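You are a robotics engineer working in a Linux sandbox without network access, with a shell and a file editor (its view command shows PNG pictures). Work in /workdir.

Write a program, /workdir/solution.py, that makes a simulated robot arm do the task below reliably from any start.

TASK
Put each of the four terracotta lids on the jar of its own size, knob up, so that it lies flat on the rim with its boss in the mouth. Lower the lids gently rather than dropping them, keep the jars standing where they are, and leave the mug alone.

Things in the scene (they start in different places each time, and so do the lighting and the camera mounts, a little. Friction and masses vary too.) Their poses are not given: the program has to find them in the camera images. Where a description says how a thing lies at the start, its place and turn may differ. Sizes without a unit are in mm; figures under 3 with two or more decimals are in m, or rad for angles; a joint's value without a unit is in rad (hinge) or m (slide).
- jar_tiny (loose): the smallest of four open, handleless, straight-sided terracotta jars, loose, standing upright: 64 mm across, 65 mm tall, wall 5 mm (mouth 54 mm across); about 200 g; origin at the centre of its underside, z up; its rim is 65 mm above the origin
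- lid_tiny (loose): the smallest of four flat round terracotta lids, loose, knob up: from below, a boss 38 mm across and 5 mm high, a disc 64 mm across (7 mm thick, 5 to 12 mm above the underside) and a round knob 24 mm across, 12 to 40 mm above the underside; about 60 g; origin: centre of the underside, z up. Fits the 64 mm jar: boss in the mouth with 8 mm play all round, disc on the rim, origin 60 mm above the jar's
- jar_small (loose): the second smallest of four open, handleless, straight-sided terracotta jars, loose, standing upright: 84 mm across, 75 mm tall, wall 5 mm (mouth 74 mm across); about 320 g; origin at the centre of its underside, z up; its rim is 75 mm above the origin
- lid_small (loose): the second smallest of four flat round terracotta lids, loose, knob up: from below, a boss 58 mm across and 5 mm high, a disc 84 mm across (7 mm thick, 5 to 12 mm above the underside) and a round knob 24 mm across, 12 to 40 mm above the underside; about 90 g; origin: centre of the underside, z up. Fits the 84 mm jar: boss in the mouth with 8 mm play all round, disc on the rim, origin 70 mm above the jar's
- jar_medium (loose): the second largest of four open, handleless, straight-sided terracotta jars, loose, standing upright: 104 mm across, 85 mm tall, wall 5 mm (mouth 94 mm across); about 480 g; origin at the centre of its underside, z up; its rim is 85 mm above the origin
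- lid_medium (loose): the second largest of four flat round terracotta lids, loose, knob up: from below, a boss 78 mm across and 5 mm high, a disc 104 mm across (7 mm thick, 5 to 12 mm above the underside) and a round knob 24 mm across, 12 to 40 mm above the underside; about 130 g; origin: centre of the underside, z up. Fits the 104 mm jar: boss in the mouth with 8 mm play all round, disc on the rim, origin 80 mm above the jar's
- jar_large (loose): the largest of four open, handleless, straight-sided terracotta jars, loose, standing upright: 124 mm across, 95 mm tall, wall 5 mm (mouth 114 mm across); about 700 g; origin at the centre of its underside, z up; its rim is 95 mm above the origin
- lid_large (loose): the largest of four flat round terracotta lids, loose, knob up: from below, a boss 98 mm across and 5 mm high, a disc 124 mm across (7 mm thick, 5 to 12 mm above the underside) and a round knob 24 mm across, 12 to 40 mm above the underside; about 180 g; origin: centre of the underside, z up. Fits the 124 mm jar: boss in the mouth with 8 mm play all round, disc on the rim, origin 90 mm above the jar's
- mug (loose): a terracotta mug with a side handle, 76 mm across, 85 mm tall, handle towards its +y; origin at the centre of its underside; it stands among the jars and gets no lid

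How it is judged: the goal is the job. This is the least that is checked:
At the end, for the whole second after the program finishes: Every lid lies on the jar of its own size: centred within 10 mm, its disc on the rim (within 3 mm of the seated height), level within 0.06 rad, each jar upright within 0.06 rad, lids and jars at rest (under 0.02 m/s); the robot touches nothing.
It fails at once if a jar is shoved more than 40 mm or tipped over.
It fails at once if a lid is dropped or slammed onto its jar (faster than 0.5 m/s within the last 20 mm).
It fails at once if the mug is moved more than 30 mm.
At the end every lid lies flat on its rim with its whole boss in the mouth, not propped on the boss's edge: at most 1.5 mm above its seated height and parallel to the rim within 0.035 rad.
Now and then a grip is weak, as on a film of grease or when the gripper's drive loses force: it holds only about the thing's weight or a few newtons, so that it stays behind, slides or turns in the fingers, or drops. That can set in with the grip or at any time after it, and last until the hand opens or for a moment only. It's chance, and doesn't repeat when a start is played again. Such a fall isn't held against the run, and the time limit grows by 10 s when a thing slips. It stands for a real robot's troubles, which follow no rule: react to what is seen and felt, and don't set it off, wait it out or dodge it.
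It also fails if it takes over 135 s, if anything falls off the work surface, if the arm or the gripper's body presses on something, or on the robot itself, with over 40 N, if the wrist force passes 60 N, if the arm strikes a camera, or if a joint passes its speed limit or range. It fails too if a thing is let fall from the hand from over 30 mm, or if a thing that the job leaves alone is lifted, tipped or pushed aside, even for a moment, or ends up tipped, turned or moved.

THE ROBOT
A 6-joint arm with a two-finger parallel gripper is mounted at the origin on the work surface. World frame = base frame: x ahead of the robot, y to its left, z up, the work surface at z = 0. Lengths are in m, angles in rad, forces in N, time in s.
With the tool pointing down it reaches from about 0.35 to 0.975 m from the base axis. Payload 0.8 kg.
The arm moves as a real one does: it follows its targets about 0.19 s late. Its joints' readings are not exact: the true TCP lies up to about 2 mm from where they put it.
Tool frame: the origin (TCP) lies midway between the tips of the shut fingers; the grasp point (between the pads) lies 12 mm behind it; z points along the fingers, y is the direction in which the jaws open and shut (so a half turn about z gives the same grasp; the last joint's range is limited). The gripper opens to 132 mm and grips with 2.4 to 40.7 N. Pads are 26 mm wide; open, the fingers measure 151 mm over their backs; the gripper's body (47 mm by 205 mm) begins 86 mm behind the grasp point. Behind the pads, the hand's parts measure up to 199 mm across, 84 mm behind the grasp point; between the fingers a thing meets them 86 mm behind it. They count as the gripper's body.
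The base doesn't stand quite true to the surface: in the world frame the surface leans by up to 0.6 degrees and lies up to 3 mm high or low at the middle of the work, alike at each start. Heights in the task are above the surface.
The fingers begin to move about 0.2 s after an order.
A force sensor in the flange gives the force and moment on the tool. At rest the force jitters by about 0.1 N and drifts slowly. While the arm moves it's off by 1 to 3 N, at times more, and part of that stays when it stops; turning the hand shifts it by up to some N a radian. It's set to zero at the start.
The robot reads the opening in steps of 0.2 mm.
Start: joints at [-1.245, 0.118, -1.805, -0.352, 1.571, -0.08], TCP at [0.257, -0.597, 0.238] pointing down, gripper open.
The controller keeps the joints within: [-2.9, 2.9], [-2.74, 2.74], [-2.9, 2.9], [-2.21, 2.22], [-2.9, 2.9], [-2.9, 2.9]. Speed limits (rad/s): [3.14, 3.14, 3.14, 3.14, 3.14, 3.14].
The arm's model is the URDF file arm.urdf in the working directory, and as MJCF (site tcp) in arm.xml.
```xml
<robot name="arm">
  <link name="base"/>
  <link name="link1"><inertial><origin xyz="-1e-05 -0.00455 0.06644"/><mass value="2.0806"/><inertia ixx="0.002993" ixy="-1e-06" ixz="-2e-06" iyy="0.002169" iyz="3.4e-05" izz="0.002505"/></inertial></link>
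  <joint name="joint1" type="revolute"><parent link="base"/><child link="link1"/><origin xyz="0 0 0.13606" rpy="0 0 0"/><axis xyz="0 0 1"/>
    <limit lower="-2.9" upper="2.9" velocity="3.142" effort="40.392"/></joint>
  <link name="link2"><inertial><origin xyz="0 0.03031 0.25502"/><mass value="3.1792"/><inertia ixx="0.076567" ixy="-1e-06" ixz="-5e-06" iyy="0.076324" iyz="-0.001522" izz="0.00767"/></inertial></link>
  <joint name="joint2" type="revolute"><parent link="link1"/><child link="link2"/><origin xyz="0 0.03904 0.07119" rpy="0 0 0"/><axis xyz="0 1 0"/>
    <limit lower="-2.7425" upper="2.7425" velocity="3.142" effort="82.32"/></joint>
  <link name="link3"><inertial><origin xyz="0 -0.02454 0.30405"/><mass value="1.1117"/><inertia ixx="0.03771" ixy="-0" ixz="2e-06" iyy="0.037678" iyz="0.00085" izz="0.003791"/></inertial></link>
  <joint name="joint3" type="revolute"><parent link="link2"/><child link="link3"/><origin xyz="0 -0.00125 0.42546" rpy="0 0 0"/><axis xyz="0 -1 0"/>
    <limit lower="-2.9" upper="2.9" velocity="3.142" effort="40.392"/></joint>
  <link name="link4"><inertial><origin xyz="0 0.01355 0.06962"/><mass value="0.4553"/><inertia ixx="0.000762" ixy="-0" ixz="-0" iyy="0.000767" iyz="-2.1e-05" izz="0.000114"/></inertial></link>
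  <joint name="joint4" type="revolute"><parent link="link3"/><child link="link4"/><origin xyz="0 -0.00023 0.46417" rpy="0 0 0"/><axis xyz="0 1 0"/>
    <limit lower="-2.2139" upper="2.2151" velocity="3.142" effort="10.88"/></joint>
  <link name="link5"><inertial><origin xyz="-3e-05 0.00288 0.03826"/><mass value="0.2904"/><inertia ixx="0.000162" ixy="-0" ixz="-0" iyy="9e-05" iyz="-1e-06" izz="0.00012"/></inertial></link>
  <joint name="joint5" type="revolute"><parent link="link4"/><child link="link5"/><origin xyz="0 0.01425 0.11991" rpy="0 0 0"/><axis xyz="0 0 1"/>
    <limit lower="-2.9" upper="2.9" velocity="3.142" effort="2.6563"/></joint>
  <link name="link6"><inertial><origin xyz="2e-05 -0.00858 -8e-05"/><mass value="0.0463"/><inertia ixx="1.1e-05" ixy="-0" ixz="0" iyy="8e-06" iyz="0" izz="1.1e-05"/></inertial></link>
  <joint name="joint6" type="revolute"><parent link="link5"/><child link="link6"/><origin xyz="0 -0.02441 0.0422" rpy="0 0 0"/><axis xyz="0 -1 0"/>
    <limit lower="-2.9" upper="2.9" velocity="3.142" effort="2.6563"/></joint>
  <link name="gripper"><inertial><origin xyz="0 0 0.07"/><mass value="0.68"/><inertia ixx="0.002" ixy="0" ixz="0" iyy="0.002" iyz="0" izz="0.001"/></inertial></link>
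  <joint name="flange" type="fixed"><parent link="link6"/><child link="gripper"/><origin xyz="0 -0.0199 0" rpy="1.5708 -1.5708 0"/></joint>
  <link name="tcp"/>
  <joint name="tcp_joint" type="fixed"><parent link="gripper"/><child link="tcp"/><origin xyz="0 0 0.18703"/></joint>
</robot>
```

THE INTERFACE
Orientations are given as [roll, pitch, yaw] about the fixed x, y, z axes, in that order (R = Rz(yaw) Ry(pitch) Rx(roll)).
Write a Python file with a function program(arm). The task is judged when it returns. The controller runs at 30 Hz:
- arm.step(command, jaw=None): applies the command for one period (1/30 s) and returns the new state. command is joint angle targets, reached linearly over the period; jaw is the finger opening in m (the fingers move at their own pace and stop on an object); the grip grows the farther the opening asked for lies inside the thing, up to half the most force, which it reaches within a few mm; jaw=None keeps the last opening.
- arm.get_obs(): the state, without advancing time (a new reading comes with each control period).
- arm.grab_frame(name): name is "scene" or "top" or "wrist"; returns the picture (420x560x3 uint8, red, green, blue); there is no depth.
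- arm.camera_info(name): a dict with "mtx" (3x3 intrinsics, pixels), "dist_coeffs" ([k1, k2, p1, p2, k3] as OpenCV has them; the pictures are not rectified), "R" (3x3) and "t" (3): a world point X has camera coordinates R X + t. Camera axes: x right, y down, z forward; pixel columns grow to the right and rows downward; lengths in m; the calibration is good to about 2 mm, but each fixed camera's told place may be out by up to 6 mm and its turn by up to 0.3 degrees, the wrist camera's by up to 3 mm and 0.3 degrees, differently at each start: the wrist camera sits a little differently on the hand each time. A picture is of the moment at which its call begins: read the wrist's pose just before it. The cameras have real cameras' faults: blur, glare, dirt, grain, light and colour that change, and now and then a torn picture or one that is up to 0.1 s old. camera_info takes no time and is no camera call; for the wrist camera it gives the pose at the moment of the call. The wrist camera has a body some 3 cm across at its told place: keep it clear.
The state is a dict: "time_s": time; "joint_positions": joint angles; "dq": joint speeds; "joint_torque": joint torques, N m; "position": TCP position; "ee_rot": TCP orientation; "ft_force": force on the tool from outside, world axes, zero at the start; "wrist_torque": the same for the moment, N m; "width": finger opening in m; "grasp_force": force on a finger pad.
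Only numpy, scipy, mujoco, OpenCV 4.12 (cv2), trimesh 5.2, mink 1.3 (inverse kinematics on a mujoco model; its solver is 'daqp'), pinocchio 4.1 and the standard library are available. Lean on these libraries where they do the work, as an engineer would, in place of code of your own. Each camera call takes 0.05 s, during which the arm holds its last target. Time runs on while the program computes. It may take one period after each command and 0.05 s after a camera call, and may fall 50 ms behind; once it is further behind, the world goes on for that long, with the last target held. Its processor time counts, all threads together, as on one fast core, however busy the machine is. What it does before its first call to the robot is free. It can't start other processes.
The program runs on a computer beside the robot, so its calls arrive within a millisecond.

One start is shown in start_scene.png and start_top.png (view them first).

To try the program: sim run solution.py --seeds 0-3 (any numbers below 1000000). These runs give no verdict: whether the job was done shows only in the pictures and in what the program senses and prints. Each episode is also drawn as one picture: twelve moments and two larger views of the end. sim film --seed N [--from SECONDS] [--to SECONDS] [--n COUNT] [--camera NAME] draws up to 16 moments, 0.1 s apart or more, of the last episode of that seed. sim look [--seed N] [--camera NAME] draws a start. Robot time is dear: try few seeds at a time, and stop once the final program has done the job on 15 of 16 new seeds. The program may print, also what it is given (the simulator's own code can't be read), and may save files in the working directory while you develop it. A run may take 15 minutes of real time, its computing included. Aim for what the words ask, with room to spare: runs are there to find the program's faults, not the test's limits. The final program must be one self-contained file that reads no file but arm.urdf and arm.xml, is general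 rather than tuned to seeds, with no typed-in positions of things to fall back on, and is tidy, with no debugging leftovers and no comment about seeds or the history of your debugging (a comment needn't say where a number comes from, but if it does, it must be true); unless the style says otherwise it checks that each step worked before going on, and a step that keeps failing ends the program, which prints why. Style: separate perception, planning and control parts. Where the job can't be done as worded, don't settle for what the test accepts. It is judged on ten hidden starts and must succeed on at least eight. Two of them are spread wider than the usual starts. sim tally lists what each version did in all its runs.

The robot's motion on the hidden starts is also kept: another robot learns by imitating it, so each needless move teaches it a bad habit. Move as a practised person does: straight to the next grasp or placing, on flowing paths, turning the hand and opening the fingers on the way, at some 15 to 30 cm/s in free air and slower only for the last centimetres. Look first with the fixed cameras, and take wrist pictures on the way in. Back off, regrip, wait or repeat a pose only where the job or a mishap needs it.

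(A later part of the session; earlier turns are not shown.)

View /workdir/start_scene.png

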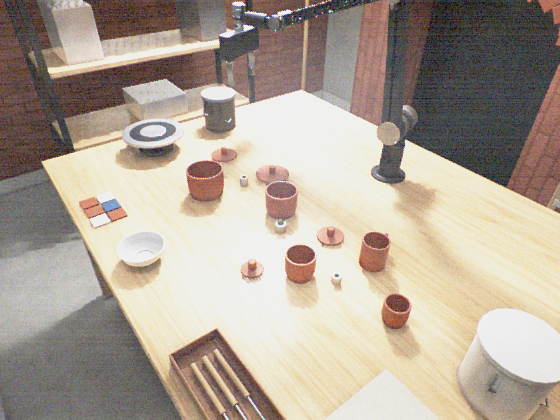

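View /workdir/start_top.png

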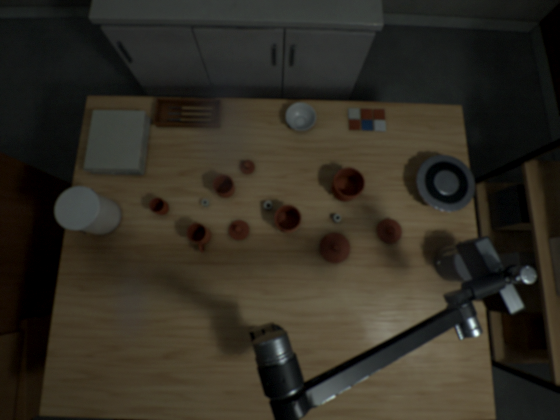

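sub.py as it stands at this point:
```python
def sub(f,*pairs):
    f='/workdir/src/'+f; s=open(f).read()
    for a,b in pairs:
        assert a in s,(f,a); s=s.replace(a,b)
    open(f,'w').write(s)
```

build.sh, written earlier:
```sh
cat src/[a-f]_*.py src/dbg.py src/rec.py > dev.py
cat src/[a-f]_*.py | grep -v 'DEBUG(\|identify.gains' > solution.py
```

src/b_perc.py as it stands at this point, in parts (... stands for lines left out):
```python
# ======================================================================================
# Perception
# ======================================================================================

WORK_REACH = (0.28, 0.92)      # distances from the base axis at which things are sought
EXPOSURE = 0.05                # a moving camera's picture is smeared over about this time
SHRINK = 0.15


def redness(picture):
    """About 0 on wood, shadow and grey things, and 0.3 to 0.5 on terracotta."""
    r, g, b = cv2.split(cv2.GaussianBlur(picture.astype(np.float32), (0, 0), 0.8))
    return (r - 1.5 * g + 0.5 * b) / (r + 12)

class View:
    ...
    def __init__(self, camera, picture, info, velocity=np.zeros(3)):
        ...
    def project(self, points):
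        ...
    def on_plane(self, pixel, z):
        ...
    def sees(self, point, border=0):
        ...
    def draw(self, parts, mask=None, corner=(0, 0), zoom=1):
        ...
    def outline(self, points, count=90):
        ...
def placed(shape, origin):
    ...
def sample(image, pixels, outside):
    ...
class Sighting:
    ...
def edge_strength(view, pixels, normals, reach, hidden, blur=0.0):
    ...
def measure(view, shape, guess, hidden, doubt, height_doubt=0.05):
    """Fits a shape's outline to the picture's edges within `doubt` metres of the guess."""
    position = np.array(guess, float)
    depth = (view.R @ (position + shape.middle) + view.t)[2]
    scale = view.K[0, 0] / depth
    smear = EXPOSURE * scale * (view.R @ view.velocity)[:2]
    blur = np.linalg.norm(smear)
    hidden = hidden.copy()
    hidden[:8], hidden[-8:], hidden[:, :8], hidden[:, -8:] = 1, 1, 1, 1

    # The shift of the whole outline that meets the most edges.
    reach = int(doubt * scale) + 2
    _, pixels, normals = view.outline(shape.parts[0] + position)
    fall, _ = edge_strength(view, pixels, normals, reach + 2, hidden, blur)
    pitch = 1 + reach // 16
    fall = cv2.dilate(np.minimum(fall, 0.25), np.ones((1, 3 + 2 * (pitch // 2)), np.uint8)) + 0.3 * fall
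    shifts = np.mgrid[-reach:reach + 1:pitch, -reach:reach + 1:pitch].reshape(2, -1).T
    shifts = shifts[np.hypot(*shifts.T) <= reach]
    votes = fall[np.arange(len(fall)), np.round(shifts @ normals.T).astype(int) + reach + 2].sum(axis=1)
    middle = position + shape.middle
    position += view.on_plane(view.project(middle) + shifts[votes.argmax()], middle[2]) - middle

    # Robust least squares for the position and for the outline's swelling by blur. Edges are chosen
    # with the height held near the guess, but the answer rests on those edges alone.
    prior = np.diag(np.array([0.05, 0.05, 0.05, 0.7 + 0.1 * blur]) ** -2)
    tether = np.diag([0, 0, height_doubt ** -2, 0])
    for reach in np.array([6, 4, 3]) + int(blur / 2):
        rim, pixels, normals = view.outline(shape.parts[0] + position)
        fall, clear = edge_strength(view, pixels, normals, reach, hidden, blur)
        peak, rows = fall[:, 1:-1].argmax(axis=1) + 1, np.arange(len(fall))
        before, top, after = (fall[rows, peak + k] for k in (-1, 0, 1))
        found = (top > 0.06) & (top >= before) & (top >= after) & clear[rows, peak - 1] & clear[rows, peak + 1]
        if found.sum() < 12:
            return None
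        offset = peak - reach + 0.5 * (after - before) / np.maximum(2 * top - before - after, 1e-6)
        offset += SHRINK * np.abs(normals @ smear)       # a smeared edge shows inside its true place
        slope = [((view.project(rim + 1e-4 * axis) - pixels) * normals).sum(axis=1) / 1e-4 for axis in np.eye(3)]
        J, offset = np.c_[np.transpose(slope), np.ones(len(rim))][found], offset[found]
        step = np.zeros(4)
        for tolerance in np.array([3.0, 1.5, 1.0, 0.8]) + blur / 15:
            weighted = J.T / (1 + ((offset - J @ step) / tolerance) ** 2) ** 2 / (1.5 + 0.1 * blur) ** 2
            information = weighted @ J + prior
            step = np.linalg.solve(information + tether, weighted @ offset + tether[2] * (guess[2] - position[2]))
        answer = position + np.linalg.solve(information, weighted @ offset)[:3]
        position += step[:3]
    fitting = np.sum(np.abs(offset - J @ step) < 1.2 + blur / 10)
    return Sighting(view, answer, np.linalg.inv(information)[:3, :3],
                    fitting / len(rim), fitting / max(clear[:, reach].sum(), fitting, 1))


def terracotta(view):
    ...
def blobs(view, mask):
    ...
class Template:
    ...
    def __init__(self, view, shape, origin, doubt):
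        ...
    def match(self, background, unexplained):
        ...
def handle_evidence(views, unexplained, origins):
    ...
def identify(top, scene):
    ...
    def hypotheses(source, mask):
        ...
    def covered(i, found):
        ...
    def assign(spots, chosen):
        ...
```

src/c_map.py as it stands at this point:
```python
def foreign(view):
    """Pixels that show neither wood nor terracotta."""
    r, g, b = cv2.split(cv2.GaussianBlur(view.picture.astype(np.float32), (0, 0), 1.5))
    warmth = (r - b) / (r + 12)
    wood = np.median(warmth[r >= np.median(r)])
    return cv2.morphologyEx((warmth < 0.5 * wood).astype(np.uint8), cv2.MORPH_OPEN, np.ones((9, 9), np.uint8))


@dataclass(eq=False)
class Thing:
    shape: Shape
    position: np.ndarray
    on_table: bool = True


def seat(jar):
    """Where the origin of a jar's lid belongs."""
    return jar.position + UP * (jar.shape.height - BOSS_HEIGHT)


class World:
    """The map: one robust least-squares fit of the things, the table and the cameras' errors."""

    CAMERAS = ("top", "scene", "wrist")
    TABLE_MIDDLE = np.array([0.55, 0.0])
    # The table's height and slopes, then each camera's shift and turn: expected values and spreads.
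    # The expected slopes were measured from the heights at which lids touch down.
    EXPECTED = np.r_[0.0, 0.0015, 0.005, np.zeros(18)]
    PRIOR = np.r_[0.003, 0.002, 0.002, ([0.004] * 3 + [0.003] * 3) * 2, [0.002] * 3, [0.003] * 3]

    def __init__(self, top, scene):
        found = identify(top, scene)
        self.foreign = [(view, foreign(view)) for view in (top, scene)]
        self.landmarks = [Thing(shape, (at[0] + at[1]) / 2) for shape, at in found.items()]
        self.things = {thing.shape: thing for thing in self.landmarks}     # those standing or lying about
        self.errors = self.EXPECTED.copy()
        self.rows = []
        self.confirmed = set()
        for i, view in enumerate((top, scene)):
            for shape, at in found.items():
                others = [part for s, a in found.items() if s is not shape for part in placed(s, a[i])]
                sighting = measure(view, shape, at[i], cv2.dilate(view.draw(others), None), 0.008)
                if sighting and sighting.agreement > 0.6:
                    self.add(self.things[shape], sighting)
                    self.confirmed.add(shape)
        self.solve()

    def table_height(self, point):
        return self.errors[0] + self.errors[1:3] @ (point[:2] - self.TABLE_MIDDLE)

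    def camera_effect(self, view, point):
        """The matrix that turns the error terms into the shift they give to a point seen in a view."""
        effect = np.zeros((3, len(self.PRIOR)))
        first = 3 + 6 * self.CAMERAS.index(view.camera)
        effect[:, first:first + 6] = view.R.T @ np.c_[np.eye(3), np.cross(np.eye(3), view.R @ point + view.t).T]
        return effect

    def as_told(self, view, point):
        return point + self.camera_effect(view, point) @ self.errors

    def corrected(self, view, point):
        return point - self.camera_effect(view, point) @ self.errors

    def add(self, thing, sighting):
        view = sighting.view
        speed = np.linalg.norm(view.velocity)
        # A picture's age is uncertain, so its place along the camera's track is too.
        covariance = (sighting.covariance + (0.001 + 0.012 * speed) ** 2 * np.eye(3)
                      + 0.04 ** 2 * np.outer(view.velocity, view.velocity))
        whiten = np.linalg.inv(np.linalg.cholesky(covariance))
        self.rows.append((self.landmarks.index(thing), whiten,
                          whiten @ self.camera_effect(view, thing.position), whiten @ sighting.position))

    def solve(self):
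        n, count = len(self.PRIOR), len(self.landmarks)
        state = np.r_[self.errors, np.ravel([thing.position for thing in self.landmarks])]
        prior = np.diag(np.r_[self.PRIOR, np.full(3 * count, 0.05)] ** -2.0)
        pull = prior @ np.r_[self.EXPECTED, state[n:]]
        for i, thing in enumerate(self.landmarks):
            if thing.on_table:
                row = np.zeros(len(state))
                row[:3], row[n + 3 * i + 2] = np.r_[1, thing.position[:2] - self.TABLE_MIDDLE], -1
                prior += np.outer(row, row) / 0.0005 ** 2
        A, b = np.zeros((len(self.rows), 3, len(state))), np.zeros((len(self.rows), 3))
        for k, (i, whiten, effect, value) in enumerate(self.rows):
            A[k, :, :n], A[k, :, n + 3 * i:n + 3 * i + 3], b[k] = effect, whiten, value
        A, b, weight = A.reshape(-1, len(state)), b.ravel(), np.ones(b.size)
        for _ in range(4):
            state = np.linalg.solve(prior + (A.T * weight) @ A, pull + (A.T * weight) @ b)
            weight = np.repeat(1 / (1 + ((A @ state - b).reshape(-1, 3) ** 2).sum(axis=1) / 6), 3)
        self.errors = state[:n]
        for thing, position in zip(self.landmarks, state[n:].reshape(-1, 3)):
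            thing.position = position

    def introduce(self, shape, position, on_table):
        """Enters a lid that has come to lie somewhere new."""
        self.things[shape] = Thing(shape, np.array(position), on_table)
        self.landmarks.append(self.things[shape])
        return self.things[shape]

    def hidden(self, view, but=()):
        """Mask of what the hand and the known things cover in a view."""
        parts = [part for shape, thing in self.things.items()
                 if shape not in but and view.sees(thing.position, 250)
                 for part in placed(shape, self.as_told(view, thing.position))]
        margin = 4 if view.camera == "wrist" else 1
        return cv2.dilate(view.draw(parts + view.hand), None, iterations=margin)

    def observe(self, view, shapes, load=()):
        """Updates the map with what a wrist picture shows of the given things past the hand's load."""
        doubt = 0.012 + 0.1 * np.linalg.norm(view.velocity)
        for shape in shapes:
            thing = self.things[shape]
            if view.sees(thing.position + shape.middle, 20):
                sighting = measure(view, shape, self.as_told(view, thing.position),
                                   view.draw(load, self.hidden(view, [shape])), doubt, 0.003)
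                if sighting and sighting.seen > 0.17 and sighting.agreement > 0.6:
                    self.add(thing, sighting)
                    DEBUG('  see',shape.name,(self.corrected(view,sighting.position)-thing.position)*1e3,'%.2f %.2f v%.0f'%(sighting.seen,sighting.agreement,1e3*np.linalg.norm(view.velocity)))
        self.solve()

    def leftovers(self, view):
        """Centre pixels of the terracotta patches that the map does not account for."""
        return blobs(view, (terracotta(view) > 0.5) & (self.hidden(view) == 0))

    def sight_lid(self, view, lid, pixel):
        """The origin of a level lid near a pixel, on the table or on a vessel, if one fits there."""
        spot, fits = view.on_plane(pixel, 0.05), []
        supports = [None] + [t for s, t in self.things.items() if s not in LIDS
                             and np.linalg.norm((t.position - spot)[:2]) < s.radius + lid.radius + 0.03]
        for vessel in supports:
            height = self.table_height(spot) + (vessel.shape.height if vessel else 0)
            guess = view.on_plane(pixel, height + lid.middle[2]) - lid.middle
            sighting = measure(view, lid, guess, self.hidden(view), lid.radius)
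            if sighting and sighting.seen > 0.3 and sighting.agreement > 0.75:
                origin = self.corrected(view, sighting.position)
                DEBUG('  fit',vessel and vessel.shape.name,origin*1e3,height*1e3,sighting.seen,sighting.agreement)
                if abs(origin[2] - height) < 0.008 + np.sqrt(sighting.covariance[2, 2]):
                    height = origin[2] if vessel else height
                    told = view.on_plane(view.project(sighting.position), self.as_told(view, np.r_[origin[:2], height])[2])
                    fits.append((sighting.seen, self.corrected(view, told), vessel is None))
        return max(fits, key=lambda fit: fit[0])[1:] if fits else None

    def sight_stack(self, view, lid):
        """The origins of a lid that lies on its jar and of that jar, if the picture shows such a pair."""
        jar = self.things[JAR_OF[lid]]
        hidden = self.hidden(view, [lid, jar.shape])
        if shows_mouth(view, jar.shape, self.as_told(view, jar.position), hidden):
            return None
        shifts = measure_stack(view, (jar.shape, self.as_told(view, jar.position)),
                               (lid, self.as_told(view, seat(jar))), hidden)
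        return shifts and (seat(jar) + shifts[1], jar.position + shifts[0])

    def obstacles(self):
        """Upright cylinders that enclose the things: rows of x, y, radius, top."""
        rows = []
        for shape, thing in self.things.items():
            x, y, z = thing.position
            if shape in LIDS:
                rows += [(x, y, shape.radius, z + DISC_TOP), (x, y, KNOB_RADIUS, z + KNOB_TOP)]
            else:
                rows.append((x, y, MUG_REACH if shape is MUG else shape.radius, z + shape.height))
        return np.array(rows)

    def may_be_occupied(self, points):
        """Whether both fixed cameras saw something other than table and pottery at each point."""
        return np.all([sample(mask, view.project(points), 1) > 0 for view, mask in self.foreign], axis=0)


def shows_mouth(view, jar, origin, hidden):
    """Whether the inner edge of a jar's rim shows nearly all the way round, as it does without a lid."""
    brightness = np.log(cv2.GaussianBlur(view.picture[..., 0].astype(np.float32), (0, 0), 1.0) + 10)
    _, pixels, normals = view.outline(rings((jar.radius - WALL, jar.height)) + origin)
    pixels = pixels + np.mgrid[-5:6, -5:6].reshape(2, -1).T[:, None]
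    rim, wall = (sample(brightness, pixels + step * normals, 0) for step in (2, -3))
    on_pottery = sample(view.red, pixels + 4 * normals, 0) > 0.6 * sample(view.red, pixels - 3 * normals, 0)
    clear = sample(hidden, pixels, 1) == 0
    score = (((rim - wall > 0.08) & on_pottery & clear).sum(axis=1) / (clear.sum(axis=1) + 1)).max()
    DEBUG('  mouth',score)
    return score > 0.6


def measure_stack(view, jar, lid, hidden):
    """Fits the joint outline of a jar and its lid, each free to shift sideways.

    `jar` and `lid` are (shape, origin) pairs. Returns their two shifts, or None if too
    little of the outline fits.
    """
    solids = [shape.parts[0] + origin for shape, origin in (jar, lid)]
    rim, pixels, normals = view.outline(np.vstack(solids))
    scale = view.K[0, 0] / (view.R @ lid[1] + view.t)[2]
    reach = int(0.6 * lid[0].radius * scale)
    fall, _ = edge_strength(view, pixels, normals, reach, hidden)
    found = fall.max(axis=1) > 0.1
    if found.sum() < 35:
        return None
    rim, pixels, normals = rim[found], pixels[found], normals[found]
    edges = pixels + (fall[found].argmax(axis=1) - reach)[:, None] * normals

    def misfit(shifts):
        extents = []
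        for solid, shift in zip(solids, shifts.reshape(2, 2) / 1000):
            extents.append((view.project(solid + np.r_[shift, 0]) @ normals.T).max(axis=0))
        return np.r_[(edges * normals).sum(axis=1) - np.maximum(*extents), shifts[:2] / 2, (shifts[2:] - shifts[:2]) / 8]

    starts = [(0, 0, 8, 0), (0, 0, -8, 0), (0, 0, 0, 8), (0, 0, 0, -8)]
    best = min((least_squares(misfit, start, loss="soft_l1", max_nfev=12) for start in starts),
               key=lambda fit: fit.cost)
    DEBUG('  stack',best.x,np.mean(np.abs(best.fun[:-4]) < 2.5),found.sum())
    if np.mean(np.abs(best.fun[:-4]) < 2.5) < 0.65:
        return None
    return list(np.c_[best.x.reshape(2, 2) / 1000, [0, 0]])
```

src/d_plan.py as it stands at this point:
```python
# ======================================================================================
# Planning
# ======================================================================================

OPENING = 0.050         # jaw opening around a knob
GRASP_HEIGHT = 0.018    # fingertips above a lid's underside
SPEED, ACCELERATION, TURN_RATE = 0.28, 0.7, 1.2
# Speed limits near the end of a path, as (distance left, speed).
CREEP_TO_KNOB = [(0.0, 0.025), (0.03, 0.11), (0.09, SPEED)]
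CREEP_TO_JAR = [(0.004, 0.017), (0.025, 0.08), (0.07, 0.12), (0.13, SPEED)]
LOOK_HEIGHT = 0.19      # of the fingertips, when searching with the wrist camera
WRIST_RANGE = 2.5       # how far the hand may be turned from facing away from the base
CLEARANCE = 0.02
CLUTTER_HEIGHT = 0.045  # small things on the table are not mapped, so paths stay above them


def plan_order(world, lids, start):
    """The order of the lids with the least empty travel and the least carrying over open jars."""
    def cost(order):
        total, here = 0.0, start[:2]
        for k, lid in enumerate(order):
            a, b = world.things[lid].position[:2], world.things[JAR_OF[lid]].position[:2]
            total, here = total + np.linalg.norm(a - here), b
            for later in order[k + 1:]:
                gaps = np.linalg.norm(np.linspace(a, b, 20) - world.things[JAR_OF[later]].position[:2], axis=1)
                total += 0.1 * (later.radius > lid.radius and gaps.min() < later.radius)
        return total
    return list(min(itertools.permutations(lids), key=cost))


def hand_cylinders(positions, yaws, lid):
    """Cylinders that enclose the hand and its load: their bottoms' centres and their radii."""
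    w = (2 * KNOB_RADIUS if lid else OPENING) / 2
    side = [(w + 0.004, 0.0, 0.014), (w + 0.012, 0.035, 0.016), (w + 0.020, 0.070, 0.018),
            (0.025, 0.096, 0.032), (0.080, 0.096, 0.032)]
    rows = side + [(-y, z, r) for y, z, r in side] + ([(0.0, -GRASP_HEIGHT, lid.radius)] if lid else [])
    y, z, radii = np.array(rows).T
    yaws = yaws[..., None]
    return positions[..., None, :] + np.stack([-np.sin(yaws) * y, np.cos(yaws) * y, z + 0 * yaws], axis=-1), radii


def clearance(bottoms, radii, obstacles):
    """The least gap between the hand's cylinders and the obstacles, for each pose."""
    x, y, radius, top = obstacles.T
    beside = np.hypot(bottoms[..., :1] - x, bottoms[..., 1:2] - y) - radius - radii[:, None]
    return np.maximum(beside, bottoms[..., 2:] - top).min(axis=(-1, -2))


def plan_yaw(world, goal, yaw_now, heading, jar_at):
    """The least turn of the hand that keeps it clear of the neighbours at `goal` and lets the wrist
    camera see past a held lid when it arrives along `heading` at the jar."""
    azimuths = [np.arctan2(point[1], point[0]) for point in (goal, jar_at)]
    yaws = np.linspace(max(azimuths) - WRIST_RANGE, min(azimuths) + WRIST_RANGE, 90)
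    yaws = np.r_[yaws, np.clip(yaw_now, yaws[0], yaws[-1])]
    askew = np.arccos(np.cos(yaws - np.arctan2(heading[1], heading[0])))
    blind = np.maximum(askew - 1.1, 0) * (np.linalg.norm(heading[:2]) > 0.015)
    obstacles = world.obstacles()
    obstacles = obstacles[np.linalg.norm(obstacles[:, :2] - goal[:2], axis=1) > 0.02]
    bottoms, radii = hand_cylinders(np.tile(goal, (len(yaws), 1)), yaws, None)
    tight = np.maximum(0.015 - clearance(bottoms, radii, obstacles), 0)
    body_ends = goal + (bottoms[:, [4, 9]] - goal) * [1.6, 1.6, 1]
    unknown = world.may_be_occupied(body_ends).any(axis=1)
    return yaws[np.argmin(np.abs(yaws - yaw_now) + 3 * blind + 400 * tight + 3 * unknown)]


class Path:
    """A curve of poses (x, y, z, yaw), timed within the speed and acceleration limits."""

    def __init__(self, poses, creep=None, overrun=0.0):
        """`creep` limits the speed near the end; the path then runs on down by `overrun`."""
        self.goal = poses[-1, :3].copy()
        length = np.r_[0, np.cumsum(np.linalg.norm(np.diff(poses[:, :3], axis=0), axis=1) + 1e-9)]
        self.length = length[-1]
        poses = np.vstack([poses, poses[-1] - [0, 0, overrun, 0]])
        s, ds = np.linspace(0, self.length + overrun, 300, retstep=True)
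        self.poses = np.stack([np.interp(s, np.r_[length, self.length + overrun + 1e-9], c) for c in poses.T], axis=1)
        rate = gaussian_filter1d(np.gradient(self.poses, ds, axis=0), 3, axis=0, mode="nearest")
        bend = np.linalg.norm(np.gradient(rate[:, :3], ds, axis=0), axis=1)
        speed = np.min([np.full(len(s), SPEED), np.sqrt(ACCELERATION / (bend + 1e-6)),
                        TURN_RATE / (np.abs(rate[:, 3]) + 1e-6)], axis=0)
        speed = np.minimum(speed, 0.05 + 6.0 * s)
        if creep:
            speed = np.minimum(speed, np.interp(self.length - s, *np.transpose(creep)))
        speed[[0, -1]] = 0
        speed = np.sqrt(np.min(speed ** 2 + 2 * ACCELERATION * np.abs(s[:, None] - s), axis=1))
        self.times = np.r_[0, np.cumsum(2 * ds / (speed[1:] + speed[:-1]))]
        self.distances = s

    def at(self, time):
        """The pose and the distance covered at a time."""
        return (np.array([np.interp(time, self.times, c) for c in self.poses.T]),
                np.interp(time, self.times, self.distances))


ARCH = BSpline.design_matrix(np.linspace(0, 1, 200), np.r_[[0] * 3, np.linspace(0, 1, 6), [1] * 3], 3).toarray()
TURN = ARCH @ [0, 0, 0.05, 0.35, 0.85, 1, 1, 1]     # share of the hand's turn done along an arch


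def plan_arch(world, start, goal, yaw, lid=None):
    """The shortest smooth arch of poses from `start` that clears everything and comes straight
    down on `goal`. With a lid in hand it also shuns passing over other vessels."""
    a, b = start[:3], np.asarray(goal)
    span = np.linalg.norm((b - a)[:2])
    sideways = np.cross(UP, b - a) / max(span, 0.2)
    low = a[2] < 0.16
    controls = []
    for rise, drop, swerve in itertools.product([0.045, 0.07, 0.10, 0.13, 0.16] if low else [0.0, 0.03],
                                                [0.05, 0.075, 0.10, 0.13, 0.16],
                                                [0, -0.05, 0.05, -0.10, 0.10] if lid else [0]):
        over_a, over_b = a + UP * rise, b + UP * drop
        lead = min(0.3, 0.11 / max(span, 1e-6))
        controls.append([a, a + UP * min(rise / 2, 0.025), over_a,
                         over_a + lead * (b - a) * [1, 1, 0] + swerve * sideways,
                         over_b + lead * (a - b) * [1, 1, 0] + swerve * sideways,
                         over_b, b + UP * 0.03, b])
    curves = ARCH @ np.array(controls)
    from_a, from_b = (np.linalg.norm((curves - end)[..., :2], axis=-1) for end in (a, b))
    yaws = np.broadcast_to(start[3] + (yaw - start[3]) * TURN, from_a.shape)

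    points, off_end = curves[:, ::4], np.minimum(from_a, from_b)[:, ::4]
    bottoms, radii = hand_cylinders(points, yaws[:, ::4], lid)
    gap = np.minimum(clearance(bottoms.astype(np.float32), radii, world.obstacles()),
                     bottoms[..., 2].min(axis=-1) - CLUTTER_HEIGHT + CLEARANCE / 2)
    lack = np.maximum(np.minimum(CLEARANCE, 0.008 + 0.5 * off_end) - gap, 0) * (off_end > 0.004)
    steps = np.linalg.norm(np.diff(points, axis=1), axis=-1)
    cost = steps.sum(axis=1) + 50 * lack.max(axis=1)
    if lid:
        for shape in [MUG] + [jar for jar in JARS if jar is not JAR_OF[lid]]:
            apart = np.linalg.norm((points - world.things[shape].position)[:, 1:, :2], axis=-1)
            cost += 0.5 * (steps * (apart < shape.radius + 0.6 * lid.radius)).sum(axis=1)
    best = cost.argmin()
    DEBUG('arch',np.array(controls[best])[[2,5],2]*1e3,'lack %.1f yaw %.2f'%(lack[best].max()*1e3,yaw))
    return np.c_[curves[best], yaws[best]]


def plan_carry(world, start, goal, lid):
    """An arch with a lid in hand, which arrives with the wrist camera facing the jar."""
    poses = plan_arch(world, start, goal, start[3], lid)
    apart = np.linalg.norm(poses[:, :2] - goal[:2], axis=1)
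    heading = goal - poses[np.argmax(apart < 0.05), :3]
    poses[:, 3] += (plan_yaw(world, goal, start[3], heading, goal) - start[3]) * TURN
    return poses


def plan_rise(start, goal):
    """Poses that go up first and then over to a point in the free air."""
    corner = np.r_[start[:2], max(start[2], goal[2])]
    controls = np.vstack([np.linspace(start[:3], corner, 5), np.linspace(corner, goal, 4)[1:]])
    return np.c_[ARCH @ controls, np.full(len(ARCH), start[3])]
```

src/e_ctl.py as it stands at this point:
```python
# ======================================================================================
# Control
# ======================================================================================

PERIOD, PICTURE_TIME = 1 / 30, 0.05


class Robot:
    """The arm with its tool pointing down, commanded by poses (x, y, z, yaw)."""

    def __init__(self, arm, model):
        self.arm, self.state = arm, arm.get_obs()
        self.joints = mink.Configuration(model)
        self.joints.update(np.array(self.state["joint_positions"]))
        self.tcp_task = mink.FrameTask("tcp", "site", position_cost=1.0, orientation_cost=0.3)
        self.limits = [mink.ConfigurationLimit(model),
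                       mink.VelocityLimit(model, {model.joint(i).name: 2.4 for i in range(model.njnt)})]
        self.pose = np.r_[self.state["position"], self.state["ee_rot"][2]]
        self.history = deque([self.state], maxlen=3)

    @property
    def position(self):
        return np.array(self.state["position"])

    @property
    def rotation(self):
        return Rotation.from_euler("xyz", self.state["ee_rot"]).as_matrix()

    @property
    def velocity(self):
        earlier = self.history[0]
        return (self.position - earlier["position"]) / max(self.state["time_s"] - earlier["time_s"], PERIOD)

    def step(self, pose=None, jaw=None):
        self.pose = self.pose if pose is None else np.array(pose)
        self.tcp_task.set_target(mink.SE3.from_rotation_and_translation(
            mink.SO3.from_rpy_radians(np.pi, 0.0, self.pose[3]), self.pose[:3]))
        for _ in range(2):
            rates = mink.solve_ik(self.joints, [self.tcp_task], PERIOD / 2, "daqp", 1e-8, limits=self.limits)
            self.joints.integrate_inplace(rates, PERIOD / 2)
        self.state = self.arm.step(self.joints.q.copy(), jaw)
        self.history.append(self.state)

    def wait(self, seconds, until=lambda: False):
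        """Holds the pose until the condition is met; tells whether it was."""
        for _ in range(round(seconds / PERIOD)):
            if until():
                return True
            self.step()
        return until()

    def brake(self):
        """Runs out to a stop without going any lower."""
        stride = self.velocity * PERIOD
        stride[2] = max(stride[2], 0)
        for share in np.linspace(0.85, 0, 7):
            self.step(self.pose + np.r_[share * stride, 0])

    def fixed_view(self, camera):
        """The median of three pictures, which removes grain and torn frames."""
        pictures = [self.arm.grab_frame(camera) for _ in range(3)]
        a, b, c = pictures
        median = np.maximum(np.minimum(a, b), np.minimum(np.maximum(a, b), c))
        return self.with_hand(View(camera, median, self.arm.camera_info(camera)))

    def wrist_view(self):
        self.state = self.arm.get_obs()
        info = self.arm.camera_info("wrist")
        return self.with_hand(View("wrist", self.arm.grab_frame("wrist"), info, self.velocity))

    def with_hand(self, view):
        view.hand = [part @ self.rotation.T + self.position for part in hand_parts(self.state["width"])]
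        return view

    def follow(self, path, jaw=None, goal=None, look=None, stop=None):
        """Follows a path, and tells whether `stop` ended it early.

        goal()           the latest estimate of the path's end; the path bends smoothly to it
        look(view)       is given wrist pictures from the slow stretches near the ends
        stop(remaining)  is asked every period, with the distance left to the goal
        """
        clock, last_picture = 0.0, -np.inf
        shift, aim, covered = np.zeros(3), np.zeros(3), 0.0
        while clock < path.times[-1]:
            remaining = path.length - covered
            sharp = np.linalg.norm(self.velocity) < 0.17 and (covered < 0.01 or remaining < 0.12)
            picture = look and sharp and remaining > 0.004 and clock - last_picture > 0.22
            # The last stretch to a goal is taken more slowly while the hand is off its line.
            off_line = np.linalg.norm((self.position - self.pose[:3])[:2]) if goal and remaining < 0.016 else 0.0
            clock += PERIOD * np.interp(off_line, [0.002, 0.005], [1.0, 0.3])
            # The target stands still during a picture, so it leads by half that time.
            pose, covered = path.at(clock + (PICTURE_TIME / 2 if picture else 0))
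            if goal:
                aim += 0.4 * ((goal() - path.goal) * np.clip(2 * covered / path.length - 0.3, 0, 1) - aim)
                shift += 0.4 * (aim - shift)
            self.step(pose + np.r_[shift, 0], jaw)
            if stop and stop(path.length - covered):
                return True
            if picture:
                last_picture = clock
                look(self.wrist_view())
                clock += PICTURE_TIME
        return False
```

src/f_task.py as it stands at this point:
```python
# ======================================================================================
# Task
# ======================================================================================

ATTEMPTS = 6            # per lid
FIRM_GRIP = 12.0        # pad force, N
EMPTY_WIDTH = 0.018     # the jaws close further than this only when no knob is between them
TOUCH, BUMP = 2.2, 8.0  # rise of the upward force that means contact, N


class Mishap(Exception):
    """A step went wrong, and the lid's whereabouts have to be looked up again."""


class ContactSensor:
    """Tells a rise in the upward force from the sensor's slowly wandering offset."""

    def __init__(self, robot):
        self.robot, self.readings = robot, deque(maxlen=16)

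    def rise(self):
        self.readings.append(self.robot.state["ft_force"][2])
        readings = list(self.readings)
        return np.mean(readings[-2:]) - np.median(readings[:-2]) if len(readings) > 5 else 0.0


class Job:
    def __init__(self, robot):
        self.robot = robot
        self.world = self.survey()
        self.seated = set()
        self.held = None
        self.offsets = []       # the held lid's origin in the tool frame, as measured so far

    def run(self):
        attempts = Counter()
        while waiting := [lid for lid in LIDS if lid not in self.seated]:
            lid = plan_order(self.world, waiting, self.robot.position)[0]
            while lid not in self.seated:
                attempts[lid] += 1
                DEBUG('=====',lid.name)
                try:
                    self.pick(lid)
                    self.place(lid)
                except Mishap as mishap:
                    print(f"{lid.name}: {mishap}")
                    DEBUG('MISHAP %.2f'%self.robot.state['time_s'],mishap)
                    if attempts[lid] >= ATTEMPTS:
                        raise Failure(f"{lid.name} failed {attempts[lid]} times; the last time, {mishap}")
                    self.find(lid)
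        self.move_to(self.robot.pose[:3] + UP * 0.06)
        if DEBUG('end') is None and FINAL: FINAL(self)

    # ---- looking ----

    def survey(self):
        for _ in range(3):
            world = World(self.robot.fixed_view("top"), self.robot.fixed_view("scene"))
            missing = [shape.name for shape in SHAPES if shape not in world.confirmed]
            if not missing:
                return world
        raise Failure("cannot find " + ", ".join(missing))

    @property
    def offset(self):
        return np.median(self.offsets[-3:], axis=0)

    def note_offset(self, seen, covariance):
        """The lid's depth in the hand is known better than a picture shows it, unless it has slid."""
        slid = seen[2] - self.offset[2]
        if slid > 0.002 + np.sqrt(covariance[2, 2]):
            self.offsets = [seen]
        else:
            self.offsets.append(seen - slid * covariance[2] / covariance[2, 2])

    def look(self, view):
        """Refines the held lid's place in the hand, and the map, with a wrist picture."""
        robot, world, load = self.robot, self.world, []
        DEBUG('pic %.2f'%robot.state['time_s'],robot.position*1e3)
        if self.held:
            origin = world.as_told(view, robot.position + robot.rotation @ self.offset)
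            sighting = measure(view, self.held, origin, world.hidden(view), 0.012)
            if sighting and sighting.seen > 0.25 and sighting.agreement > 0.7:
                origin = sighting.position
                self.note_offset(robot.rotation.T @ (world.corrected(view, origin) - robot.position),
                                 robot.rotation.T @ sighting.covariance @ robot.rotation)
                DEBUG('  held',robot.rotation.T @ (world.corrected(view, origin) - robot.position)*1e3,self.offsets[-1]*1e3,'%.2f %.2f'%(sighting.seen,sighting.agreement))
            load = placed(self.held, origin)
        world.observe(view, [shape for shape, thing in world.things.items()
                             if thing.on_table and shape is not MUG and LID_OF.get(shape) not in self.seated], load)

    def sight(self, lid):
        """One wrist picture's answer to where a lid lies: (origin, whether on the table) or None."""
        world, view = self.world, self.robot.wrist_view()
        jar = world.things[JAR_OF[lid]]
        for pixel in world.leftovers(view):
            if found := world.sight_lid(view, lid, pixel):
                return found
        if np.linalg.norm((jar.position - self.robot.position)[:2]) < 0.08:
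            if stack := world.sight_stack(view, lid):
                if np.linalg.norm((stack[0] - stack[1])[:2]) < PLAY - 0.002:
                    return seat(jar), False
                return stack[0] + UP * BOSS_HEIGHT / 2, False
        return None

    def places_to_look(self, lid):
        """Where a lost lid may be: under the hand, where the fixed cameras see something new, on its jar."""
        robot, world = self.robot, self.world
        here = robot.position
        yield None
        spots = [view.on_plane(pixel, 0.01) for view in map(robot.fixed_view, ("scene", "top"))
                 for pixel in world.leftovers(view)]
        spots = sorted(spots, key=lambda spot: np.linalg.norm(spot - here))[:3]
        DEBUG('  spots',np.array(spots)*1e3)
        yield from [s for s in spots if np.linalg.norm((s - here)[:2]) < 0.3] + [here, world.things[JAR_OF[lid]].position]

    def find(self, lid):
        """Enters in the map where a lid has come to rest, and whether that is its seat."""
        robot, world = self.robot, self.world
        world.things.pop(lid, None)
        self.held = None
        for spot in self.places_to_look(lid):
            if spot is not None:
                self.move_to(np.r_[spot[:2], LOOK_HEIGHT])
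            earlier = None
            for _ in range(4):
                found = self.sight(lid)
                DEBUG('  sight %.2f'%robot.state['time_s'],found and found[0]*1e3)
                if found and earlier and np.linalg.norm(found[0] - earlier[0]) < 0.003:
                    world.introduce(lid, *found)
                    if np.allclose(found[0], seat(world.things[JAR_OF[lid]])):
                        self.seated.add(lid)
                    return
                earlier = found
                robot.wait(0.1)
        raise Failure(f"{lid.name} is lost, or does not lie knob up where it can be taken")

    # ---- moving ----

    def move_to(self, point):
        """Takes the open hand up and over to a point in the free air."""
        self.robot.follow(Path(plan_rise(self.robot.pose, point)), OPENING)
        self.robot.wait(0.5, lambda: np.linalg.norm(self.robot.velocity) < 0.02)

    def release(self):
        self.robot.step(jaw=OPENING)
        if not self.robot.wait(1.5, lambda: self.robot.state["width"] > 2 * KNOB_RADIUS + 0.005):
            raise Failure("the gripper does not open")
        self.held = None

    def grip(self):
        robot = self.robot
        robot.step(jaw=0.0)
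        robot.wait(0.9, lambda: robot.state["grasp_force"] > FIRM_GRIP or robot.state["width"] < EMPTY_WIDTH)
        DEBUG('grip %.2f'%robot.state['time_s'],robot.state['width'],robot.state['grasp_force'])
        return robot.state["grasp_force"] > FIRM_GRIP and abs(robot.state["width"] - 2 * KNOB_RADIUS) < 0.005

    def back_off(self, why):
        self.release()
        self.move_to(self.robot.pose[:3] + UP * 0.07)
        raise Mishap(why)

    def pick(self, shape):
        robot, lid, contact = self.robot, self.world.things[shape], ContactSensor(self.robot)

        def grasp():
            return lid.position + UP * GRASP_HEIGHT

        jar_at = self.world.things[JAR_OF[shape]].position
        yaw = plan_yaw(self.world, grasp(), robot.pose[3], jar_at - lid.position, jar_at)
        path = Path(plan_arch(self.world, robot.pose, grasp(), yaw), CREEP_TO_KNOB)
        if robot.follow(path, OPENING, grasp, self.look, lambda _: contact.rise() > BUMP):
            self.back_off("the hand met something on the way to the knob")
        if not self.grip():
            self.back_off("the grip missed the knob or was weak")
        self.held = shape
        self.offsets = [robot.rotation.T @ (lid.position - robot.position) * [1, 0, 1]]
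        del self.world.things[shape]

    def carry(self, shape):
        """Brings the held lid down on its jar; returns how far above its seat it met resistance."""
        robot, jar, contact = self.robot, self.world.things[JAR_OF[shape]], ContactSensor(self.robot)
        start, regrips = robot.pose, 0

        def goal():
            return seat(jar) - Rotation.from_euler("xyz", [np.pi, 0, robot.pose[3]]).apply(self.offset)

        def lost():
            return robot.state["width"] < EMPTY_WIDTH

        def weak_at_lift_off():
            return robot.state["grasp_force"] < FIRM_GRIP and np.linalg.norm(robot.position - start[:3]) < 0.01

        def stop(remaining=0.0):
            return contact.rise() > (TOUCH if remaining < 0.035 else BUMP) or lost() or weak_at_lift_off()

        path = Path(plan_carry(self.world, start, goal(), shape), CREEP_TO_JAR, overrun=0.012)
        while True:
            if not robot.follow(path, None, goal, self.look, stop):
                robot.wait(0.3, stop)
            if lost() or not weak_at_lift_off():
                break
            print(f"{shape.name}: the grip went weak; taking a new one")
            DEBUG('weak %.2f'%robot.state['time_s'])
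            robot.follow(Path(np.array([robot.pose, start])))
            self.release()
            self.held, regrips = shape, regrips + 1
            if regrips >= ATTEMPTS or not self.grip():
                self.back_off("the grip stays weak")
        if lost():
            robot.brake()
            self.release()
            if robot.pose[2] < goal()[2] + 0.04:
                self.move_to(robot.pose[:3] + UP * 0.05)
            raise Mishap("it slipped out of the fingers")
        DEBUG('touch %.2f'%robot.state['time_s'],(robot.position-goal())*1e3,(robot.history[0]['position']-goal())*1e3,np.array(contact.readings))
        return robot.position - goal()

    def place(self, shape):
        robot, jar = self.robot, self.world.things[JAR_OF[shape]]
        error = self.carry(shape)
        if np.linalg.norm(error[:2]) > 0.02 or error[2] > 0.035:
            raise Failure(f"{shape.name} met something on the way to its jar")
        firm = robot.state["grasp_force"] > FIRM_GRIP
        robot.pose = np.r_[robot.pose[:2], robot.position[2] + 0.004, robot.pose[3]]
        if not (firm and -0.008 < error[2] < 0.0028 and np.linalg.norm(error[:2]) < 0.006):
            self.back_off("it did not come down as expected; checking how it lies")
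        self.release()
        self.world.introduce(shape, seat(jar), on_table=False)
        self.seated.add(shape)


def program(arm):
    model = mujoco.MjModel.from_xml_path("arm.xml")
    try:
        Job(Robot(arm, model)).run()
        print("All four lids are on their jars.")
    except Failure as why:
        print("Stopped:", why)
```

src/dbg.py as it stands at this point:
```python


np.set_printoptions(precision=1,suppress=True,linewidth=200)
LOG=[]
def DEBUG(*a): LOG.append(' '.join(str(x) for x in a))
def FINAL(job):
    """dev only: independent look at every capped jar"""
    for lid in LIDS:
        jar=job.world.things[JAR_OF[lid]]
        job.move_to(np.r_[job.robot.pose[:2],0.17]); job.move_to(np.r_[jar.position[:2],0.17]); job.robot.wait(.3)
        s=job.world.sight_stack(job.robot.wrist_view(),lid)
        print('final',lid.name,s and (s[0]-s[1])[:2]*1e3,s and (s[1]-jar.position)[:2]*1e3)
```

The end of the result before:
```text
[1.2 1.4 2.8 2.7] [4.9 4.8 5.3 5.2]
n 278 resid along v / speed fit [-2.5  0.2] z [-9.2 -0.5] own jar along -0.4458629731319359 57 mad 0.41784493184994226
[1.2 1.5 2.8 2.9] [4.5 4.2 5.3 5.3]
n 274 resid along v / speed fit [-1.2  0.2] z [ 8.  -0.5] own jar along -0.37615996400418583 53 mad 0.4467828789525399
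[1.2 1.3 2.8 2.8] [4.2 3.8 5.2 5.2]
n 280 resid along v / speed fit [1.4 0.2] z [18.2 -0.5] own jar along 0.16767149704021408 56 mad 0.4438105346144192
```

```bash
cd /workdir; python3 - <<'E'
from sub import sub
sub('b_perc.py',("SHRINK = 0.15\n",""),("SHRINK * np.abs(normals @ smear)       #","0.15 * np.abs(normals @ smear)      #"))
s=open('src/c_map.py').read()
i=s.index('    def sight_stack'); j=s.index('    def obstacles')
s=s[:i]+'''    def sight_stack(self, view, lid, set_down):
        """The origins of a jar and of its lid lying on it, if the picture shows such a pair.

        A lid that was set down is where the map has the jar, and the jar is in doubt. With
        a lid that fell it is the other way round.
        """
        jar = self.things[JAR_OF[lid]]
        hidden, origin = self.hidden(view, [lid, jar.shape]), self.as_told(view, jar.position)
        if not set_down and shows_mouth(view, jar.shape, origin, hidden):
            return None
        shifts = measure_stack(view, (jar.shape, origin), (lid, self.as_told(view, seat(jar))), hidden,
                               (0.006, 0.003) if set_down else (0.002, 0.010))
        return shifts and (jar.position + shifts[0], seat(jar) + shifts[1])

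'''+s[j:]
open('src/c_map.py','w').write(s)
sub('c_map.py',("return score > 0.6","return score > 0.45"),
("def measure_stack(view, jar, lid, hidden):","def measure_stack(view, jar, lid, hidden, doubts):"),
("origin) pairs. Returns their two shifts, or None if too\n    little of the outline fits.","origin) pairs and `doubts` their likely shifts. Returns\n    the two shifts, or None if too little of the outline fits."),
("shifts[:2] / 2, (shifts[2:] - shifts[:2]) / 8]","shifts / np.repeat(doubts, 2) / 1000]"),
("    starts = [(0, 0, 8, 0), (0, 0, -8, 0), (0, 0, 0, 8), (0, 0, 0, -8)]\n","    starts = [1000 * np.outer(doubts, way).ravel() for way in ((1, 0), (-1, 0), (0, 1), (0, -1))]\n"),
("""Enters a lid that has come to lie somewhere new.\"\"\"
""","""Enters a thing at a new place, forgetting its old one.\"\"\"
"""),
("        return self.things[shape]\n","""        whiten = np.eye(3) / 0.003
        self.rows.append((len(self.landmarks) - 1, whiten, np.zeros((3, len(self.PRIOR))), whiten @ position))
"""))
sub('d_plan.py',
("    low = a[2] < 0.16\n",""),
("[0.045, 0.07, 0.10, 0.13, 0.16] if low else [0.0, 0.03]","[0.045, 0.07, 0.10, 0.13, 0.16] if lid else [0, 0.045, 0.07, 0.10]"))
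sub('e_ctl.py',("    def brake(self):","    def brake(self, jaw):"),("np.r_[share * stride, 0])","np.r_[share * stride, 0], jaw)"))
s=open('src/f_task.py').read()
i=s.index('    def sight(self'); j=s.index('    # ---- moving')
s=s[:i]+'''    def sight(self, lid, set_down):
        """One wrist picture's answer to where a lid lies: (origin, on the table, its jar's origin) or None."""
        world, view = self.world, self.robot.wrist_view()
        jar = world.things[JAR_OF[lid]]
        for pixel in [] if set_down else world.leftovers(view):
            if found := world.sight_lid(view, lid, pixel):
                return *found, jar.position
        if np.linalg.norm((jar.position - self.robot.position)[:2]) < 0.06:
            if stack := world.sight_stack(view, lid, set_down):
                return stack[1], False, stack[0]
        return None

    def places_to_look(self, lid):
        """Where a lid may have got to: where the fixed cameras see something new, under the hand, on its jar."""
        robot, world = self.robot, self.world
        here = robot.position
        spots = [view.on_plane(pixel, 0.01) for view in map(robot.fixed_view, ("scene", "top"))
                 for pixel in world.leftovers(view)]
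        spots.sort(key=lambda spot: np.linalg.norm((spot - here)[:2]))
        near = sum(np.linalg.norm((spot - here)[:2]) < 0.2 for spot in spots)
        DEBUG('  spots',np.array(spots)*1e3)
        return spots[:min(near, 2)] + [here] + spots[near:near + 2] + [world.things[JAR_OF[lid]].position]

    def watch(self, lid, set_down):
        """Looks from where the hand is until two pictures agree on where the lid lies."""
        earlier = None
        for _ in range(4):
            found = self.sight(lid, set_down)
            DEBUG('  sight %.2f'%self.robot.state['time_s'],found and found[0]*1e3)
            if found and earlier and np.linalg.norm(found[0] - earlier[0]) < 0.003:
                return found
            earlier = found
            self.robot.wait(0.1)
        return None

    def find(self, lid, set_down):
        """Enters in the map where a lid has come to rest, and notes it if that is its seat."""
        world = self.world
        world.things.pop(lid, None)
        found = self.watch(lid, set_down)
        for spot in [] if found else self.places_to_look(lid):
            self.move_to(np.r_[spot[:2], LOOK_HEIGHT])
            if found := self.watch(lid, set_down=False):
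                break
        if not found:
            raise Failure(f"{lid.name} is lost, or does not lie knob up where it can be taken")
        origin, on_table, jar_origin = found
        if set_down:
            world.introduce(JAR_OF[lid], jar_origin, on_table=True)
        world.introduce(lid, origin, on_table)
        if not on_table and np.linalg.norm((origin - jar_origin)[:2]) < PLAY - 0.002:
            self.seated.add(lid)

'''+s[j:]
open('src/f_task.py','w').write(s)
sub('f_task.py',("FIRM_GRIP = 12.0 ","FIRM_GRIP = 17.0 "),
('''looked up again."""
''','''looked up again."""

    def __init__(self, why, set_down=False):
        super().__init__(why)
        self.set_down = set_down        # whether the lid was let go while it rested on its jar
'''),
("self.find(lid)","self.find(lid, mishap.set_down)"),
("def back_off(self, why):","def back_off(self, why, set_down=False):"),("raise Mishap(why)","raise Mishap(why, set_down)"),
("checking how it lies\")","checking how it lies\", set_down=True)"),
("""            robot.brake()
            self.release()
            if robot.pose[2] < goal()[2] + 0.04:
                self.move_to(robot.pose[:3] + UP * 0.05)
""","""            robot.brake(OPENING)
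            self.release()
"""),
("""            robot.follow(Path(np.array([robot.pose, start])))
            self.release()
""","""            robot.follow(Path(np.array([robot.pose, start])), stop=lambda _: contact.rise() > BUMP or lost())
            self.release()
            robot.follow(Path(np.array([robot.pose, start])))
"""),
("""        path = Path(plan_carry(self.world, start, goal(), shape), CREEP""","""        def aim():
            return goal() - DESCENT_DRIFT * jar.position * [1, 1, 0] / np.linalg.norm(jar.position)

        path = Path(plan_carry(self.world, start, aim(), shape), CREEP"""),
("robot.follow(path, None, goal,","robot.follow(path, None, aim,"),
("TOUCH, BUMP","DESCENT_DRIFT = 0.0012  # joint friction takes the hand this far outwards in a slow descent\nTOUCH, BUMP"),
("if DEBUG('end') is None and FINAL: FINAL(self)","DEBUG('end'); FINAL(self)"))
sub('dbg.py',("s=job.world.sight_stack(job.robot.wrist_view(),lid)\n        print('final',lid.name,s and (s[0]-s[1])[:2]*1e3,s and (s[1]-jar.position)[:2]*1e3)","s=job.world.sight_stack(job.robot.wrist_view(),lid,True)\n        print('final',lid.name,s and (s[1]-s[0])[:2]*1e3,s and (s[0]-jar.position)[:2]*1e3)"))
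E
cat > src/drop.py <<'E'


_step=Rec.step; _D=dict(n=0,t=0,T=None,open=0); _rng=np.random.default_rng(int.from_bytes(__import__('os').urandom(2),'big'))
def step(s,c,jaw=None):
    o=s.a.get_obs(); D=_D
    if o['grasp_force']>17 and D['open']==0:
        if D['t']==0: D['n']+=1; D['T']=int(_rng.uniform(22,75)) if D['n']%2 else 1e9
        D['t']+=1
        if D['t']>=D['T']: D['open']=9; print('TEST drop at %.1f'%o['time_s'],o['position']*1e3)
    elif o['grasp_force']<1: D['t']=0
    if D['open']: D['open']-=1; jaw=0.0 if D['open']<6 else 0.028
    return _step(s,c,jaw)
Rec.step=step
FINAL=lambda job:None
E
cat > src/miss.py <<'E'


_carry=Job.carry; _done=set()
def carry(self,shape):
    if shape not in _done:
        _done.add(shape); a=np.random.default_rng().uniform(0,6.28); d=0.012*np.array([np.cos(a),np.sin(a),0]); print('TEST miss',shape.name,d*1e3)
        W=self.world; W.introduce(JAR_OF[shape],W.things[JAR_OF[shape]].position+d,True); ob=W.observe; W.observe=lambda *a:None
        try: return _carry(self,shape)
        finally: W.observe=ob
    return _carry(self,shape)
Job.carry=carry
E
cat >> build.sh <<'E'
cat dev.py src/drop.py > dev_drop.py; cat dev.py src/miss.py > dev_miss.py
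E
sh build.sh; sim run dev_miss.py --seeds 12 | grep -v drawn; grep "touch\|MISH\|stack\|sight\|==\|grip" $(ls data/r*_*.txt | tail -1) | cut -c1-90; sim run dev_drop.py --seeds 13-15
```

```text
seed 12: ran (61.07 s, 0.33 s of it while the program computed)
  peaks (forces smoothed over 0.04 s; joint_speed as a share of its limit): {'wrist_N': 4.23, 'joint_speed': 0.41}
  printed:
    TEST miss lid_small [-10.3  -6.2   0. ]
    lid_small: it did not come down as expected; checking how it lies
    TEST miss lid_large [ -0.6 -12.    0. ]
    lid_large: it did not come down as expected; checking how it lies
    TEST miss lid_tiny [  6.4 -10.1   0. ]
    lid_tiny: the grip went weak; taking a new one
    lid_tiny: it did not come down as expected; checking how it lies
    TEST miss lid_medium [  2.9 -11.6   0. ]
    lid_medium: it did not come down as expected; checking how it lies
    final lid_tiny [1.1 3.3] [0.4 0.4]
    final lid_small [3.6 2.7] [-1.  -1.3]
    final lid_medium [-0.4  3.5] [-1.1 -1.8]
    final lid_large [2.3 3.2] [-2.2 -0.4]
    All four lids are on their jars.
    data/r1799222525_6371.pkl
1 run
===== lid_small
grip 3.21 0.023549999999999998 20.34820318222046
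touch 6.76 [ 0.1 -0.2  4.7] [-0.1 -0.1  5.2] [-0.8 -0.6 -0.9 -1.1 -1.1 -0.7 -0.9 -1.2 -1.1
MISHAP 7.89 it did not come down as expected; checking how it lies
  stack [ 8.2  4.7 -1.5 -0.8] 0.9571428571428572 70
  sight 7.89 [700.8 -66.6  70.2]
  stack [ 8.7  4.6 -1.5 -0.8] 0.9863013698630136 73
  sight 8.04 [700.8 -66.6  70.2]
===== lid_small
grip 9.51 0.024021 19.74891034886241
touch 11.57 [ 0.1  0.6 -0.6] [-0.5  0.4 -0.2] [-0.7 -1.1 -0.9 -1.2 -1.2 -0.6 -0.9 -0.8 -0.
===== lid_large
grip 14.93 0.023549999999999998 20.3477543592453
touch 17.89 [ 0.4 -0.2  4.4] [-0.5 -0.1  4.5] [-1.4 -1.  -1.3 -1.6 -1.2 -1.4 -1.2 -1.4 -1.
MISHAP 19.02 it did not come down as expected; checking how it lies
  stack [-1.4  9.  -1.3 -2.6] 1.0 63
  sight 19.02 [570.3   9.5  90.8]
  stack [-1.2  8.9 -1.3 -2.6] 1.0 63
  sight 19.18 [570.4   9.5  90.8]
===== lid_large
grip 20.62 0.024649 17.086060545989312
touch 22.66 [0.5 0.9 1.5] [-0.   0.8  1.9] [-1.9 -1.4 -1.1 -1.2 -1.8 -1.6 -1.3 -1.6 -1.5 -
===== lid_tiny
grip 25.84 0.023549999999999998 20.35196363925934
grip 26.99 0.023549999999999998 20.34866452217102
touch 31.34 [ 0.8 -0.4  5.3] [-0.  -0.5  5.5] [-0.8 -0.5 -1.1 -0.4 -0.5 -0.7 -0.8 -0.6  0.
MISHAP 32.48 it did not come down as expected; checking how it lies
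  stack [-7.2  7.  -0.6 -1. ] 0.9861111111111112 72
  sight 32.48 [578.1 361.8  62.1]
  stack [-7.3  7.  -0.6 -1. ] 0.9864864864864865 74
  sight 32.62 [578.1 361.8  62.1]
===== lid_tiny
grip 34.09 0.023707 19.979945425875485
touch 36.23 [-0.2  0.4 -2.1] [-0.6 -0.2 -1.8] [ 0.  -0.1  0.1 -0.2 -0.2 -0.4 -0.6 -0.6 -0.
===== lid_medium
grip 38.99 0.023549999999999998 20.347673892974854
touch 42.84 [ -0.6  -0.8 -11.6] [ -0.6  -0.8 -11.5] [-0.4 -0.6 -0.6 -0.8 -0.7 -0.7 -0.7 -0
MISHAP 44.01 it did not come down as expected; checking how it lies
  stack [ -2.5  10.3   2.4 -16.8] 0.9459459459459459 74
  sight 44.01 [315.7 307.9  81.8]
  stack [ -2.5  10.3   2.5 -16.9] 0.918918918918919 74
  sight 44.16 [315.9 307.7  81.8]
===== lid_medium
grip 45.74 0.023549999999999998 21.018657607683764
touch 47.98 [ 0.5  0.4 -2.8] [ 0.2 -0.1 -2.3] [-1.  -1.4 -1.2 -0.8 -1.  -0.6 -0.4 -0.6 -1.
  stack [0.4 0.4 1.4 3.6] 1.0 61
  stack [-1.  -1.3  2.6  1.4] 0.9444444444444444 72
  stack [-1.1 -1.8 -1.4  1.7] 1.0 69
  stack [-2.2 -0.4  0.1  2.7] 1.0 66
seed 13: ran (22.63 s, 0.27 s of it while the program computed)
  peaks (forces smoothed over 0.04 s; joint_speed as a share of its limit): {'wrist_N': 2.1, 'joint_speed': 0.25}
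  printed:
    TEST drop at 4.6 [ 458.  -183.5  120.6]
    lid_tiny: it slipped out of the fingers
    Stopped: lid_tiny is lost, or does not lie knob up where it can be taken
    data/r1799222631_430f.pkl
seed 14: ran (39.28 s, 0.28 s of it while the program computed)
  peaks (forces smoothed over 0.04 s; joint_speed as a share of its limit): {'wrist_N': 9.83, 'joint_speed': 0.46}
  printed:
    TEST drop at 5.5 [572.2 -16.2 123.8]
    lid_tiny: it slipped out of the fingers
    TEST drop at 19.0 [514.2 -25.4 149.2]
    lid_medium: it slipped out of the fingers
    TEST drop at 30.8 [514.4 -81.6 156.5]
    lid_large: it slipped out of the fingers
    All four lids are on their jars.
    data/r1799222631_b56e.pkl
seed 15: ran (22.81 s, 0.29 s of it while the program computed)
  peaks (forces smoothed over 0.04 s; joint_speed as a share of its limit): {'wrist_N': 4.55, 'joint_speed': 0.3}
  printed:
    TEST drop at 5.4 [ 499.1 -187.5  116.8]
    lid_tiny: it did not come down as expected; checking how it lies
    TEST drop at 11.5 [671.  -43.3 115. ]
    lid_medium: it did not come down as expected; checking how it lies
    TEST drop at 17.7 [485.6 208.4 118.4]
    lid_small: it slipped out of the fingers
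    Stopped: lid_small is lost, or does not lie knob up where it can be taken
    data/r1799222631_608b.pkl
seed 13 drawn, picture: /workdir/pics/film_39_13.png
seed 14 drawn, picture: /workdir/pics/film_39_14.png
seed 15 drawn, picture: /workdir/pics/film_39_15.png
3 run
```

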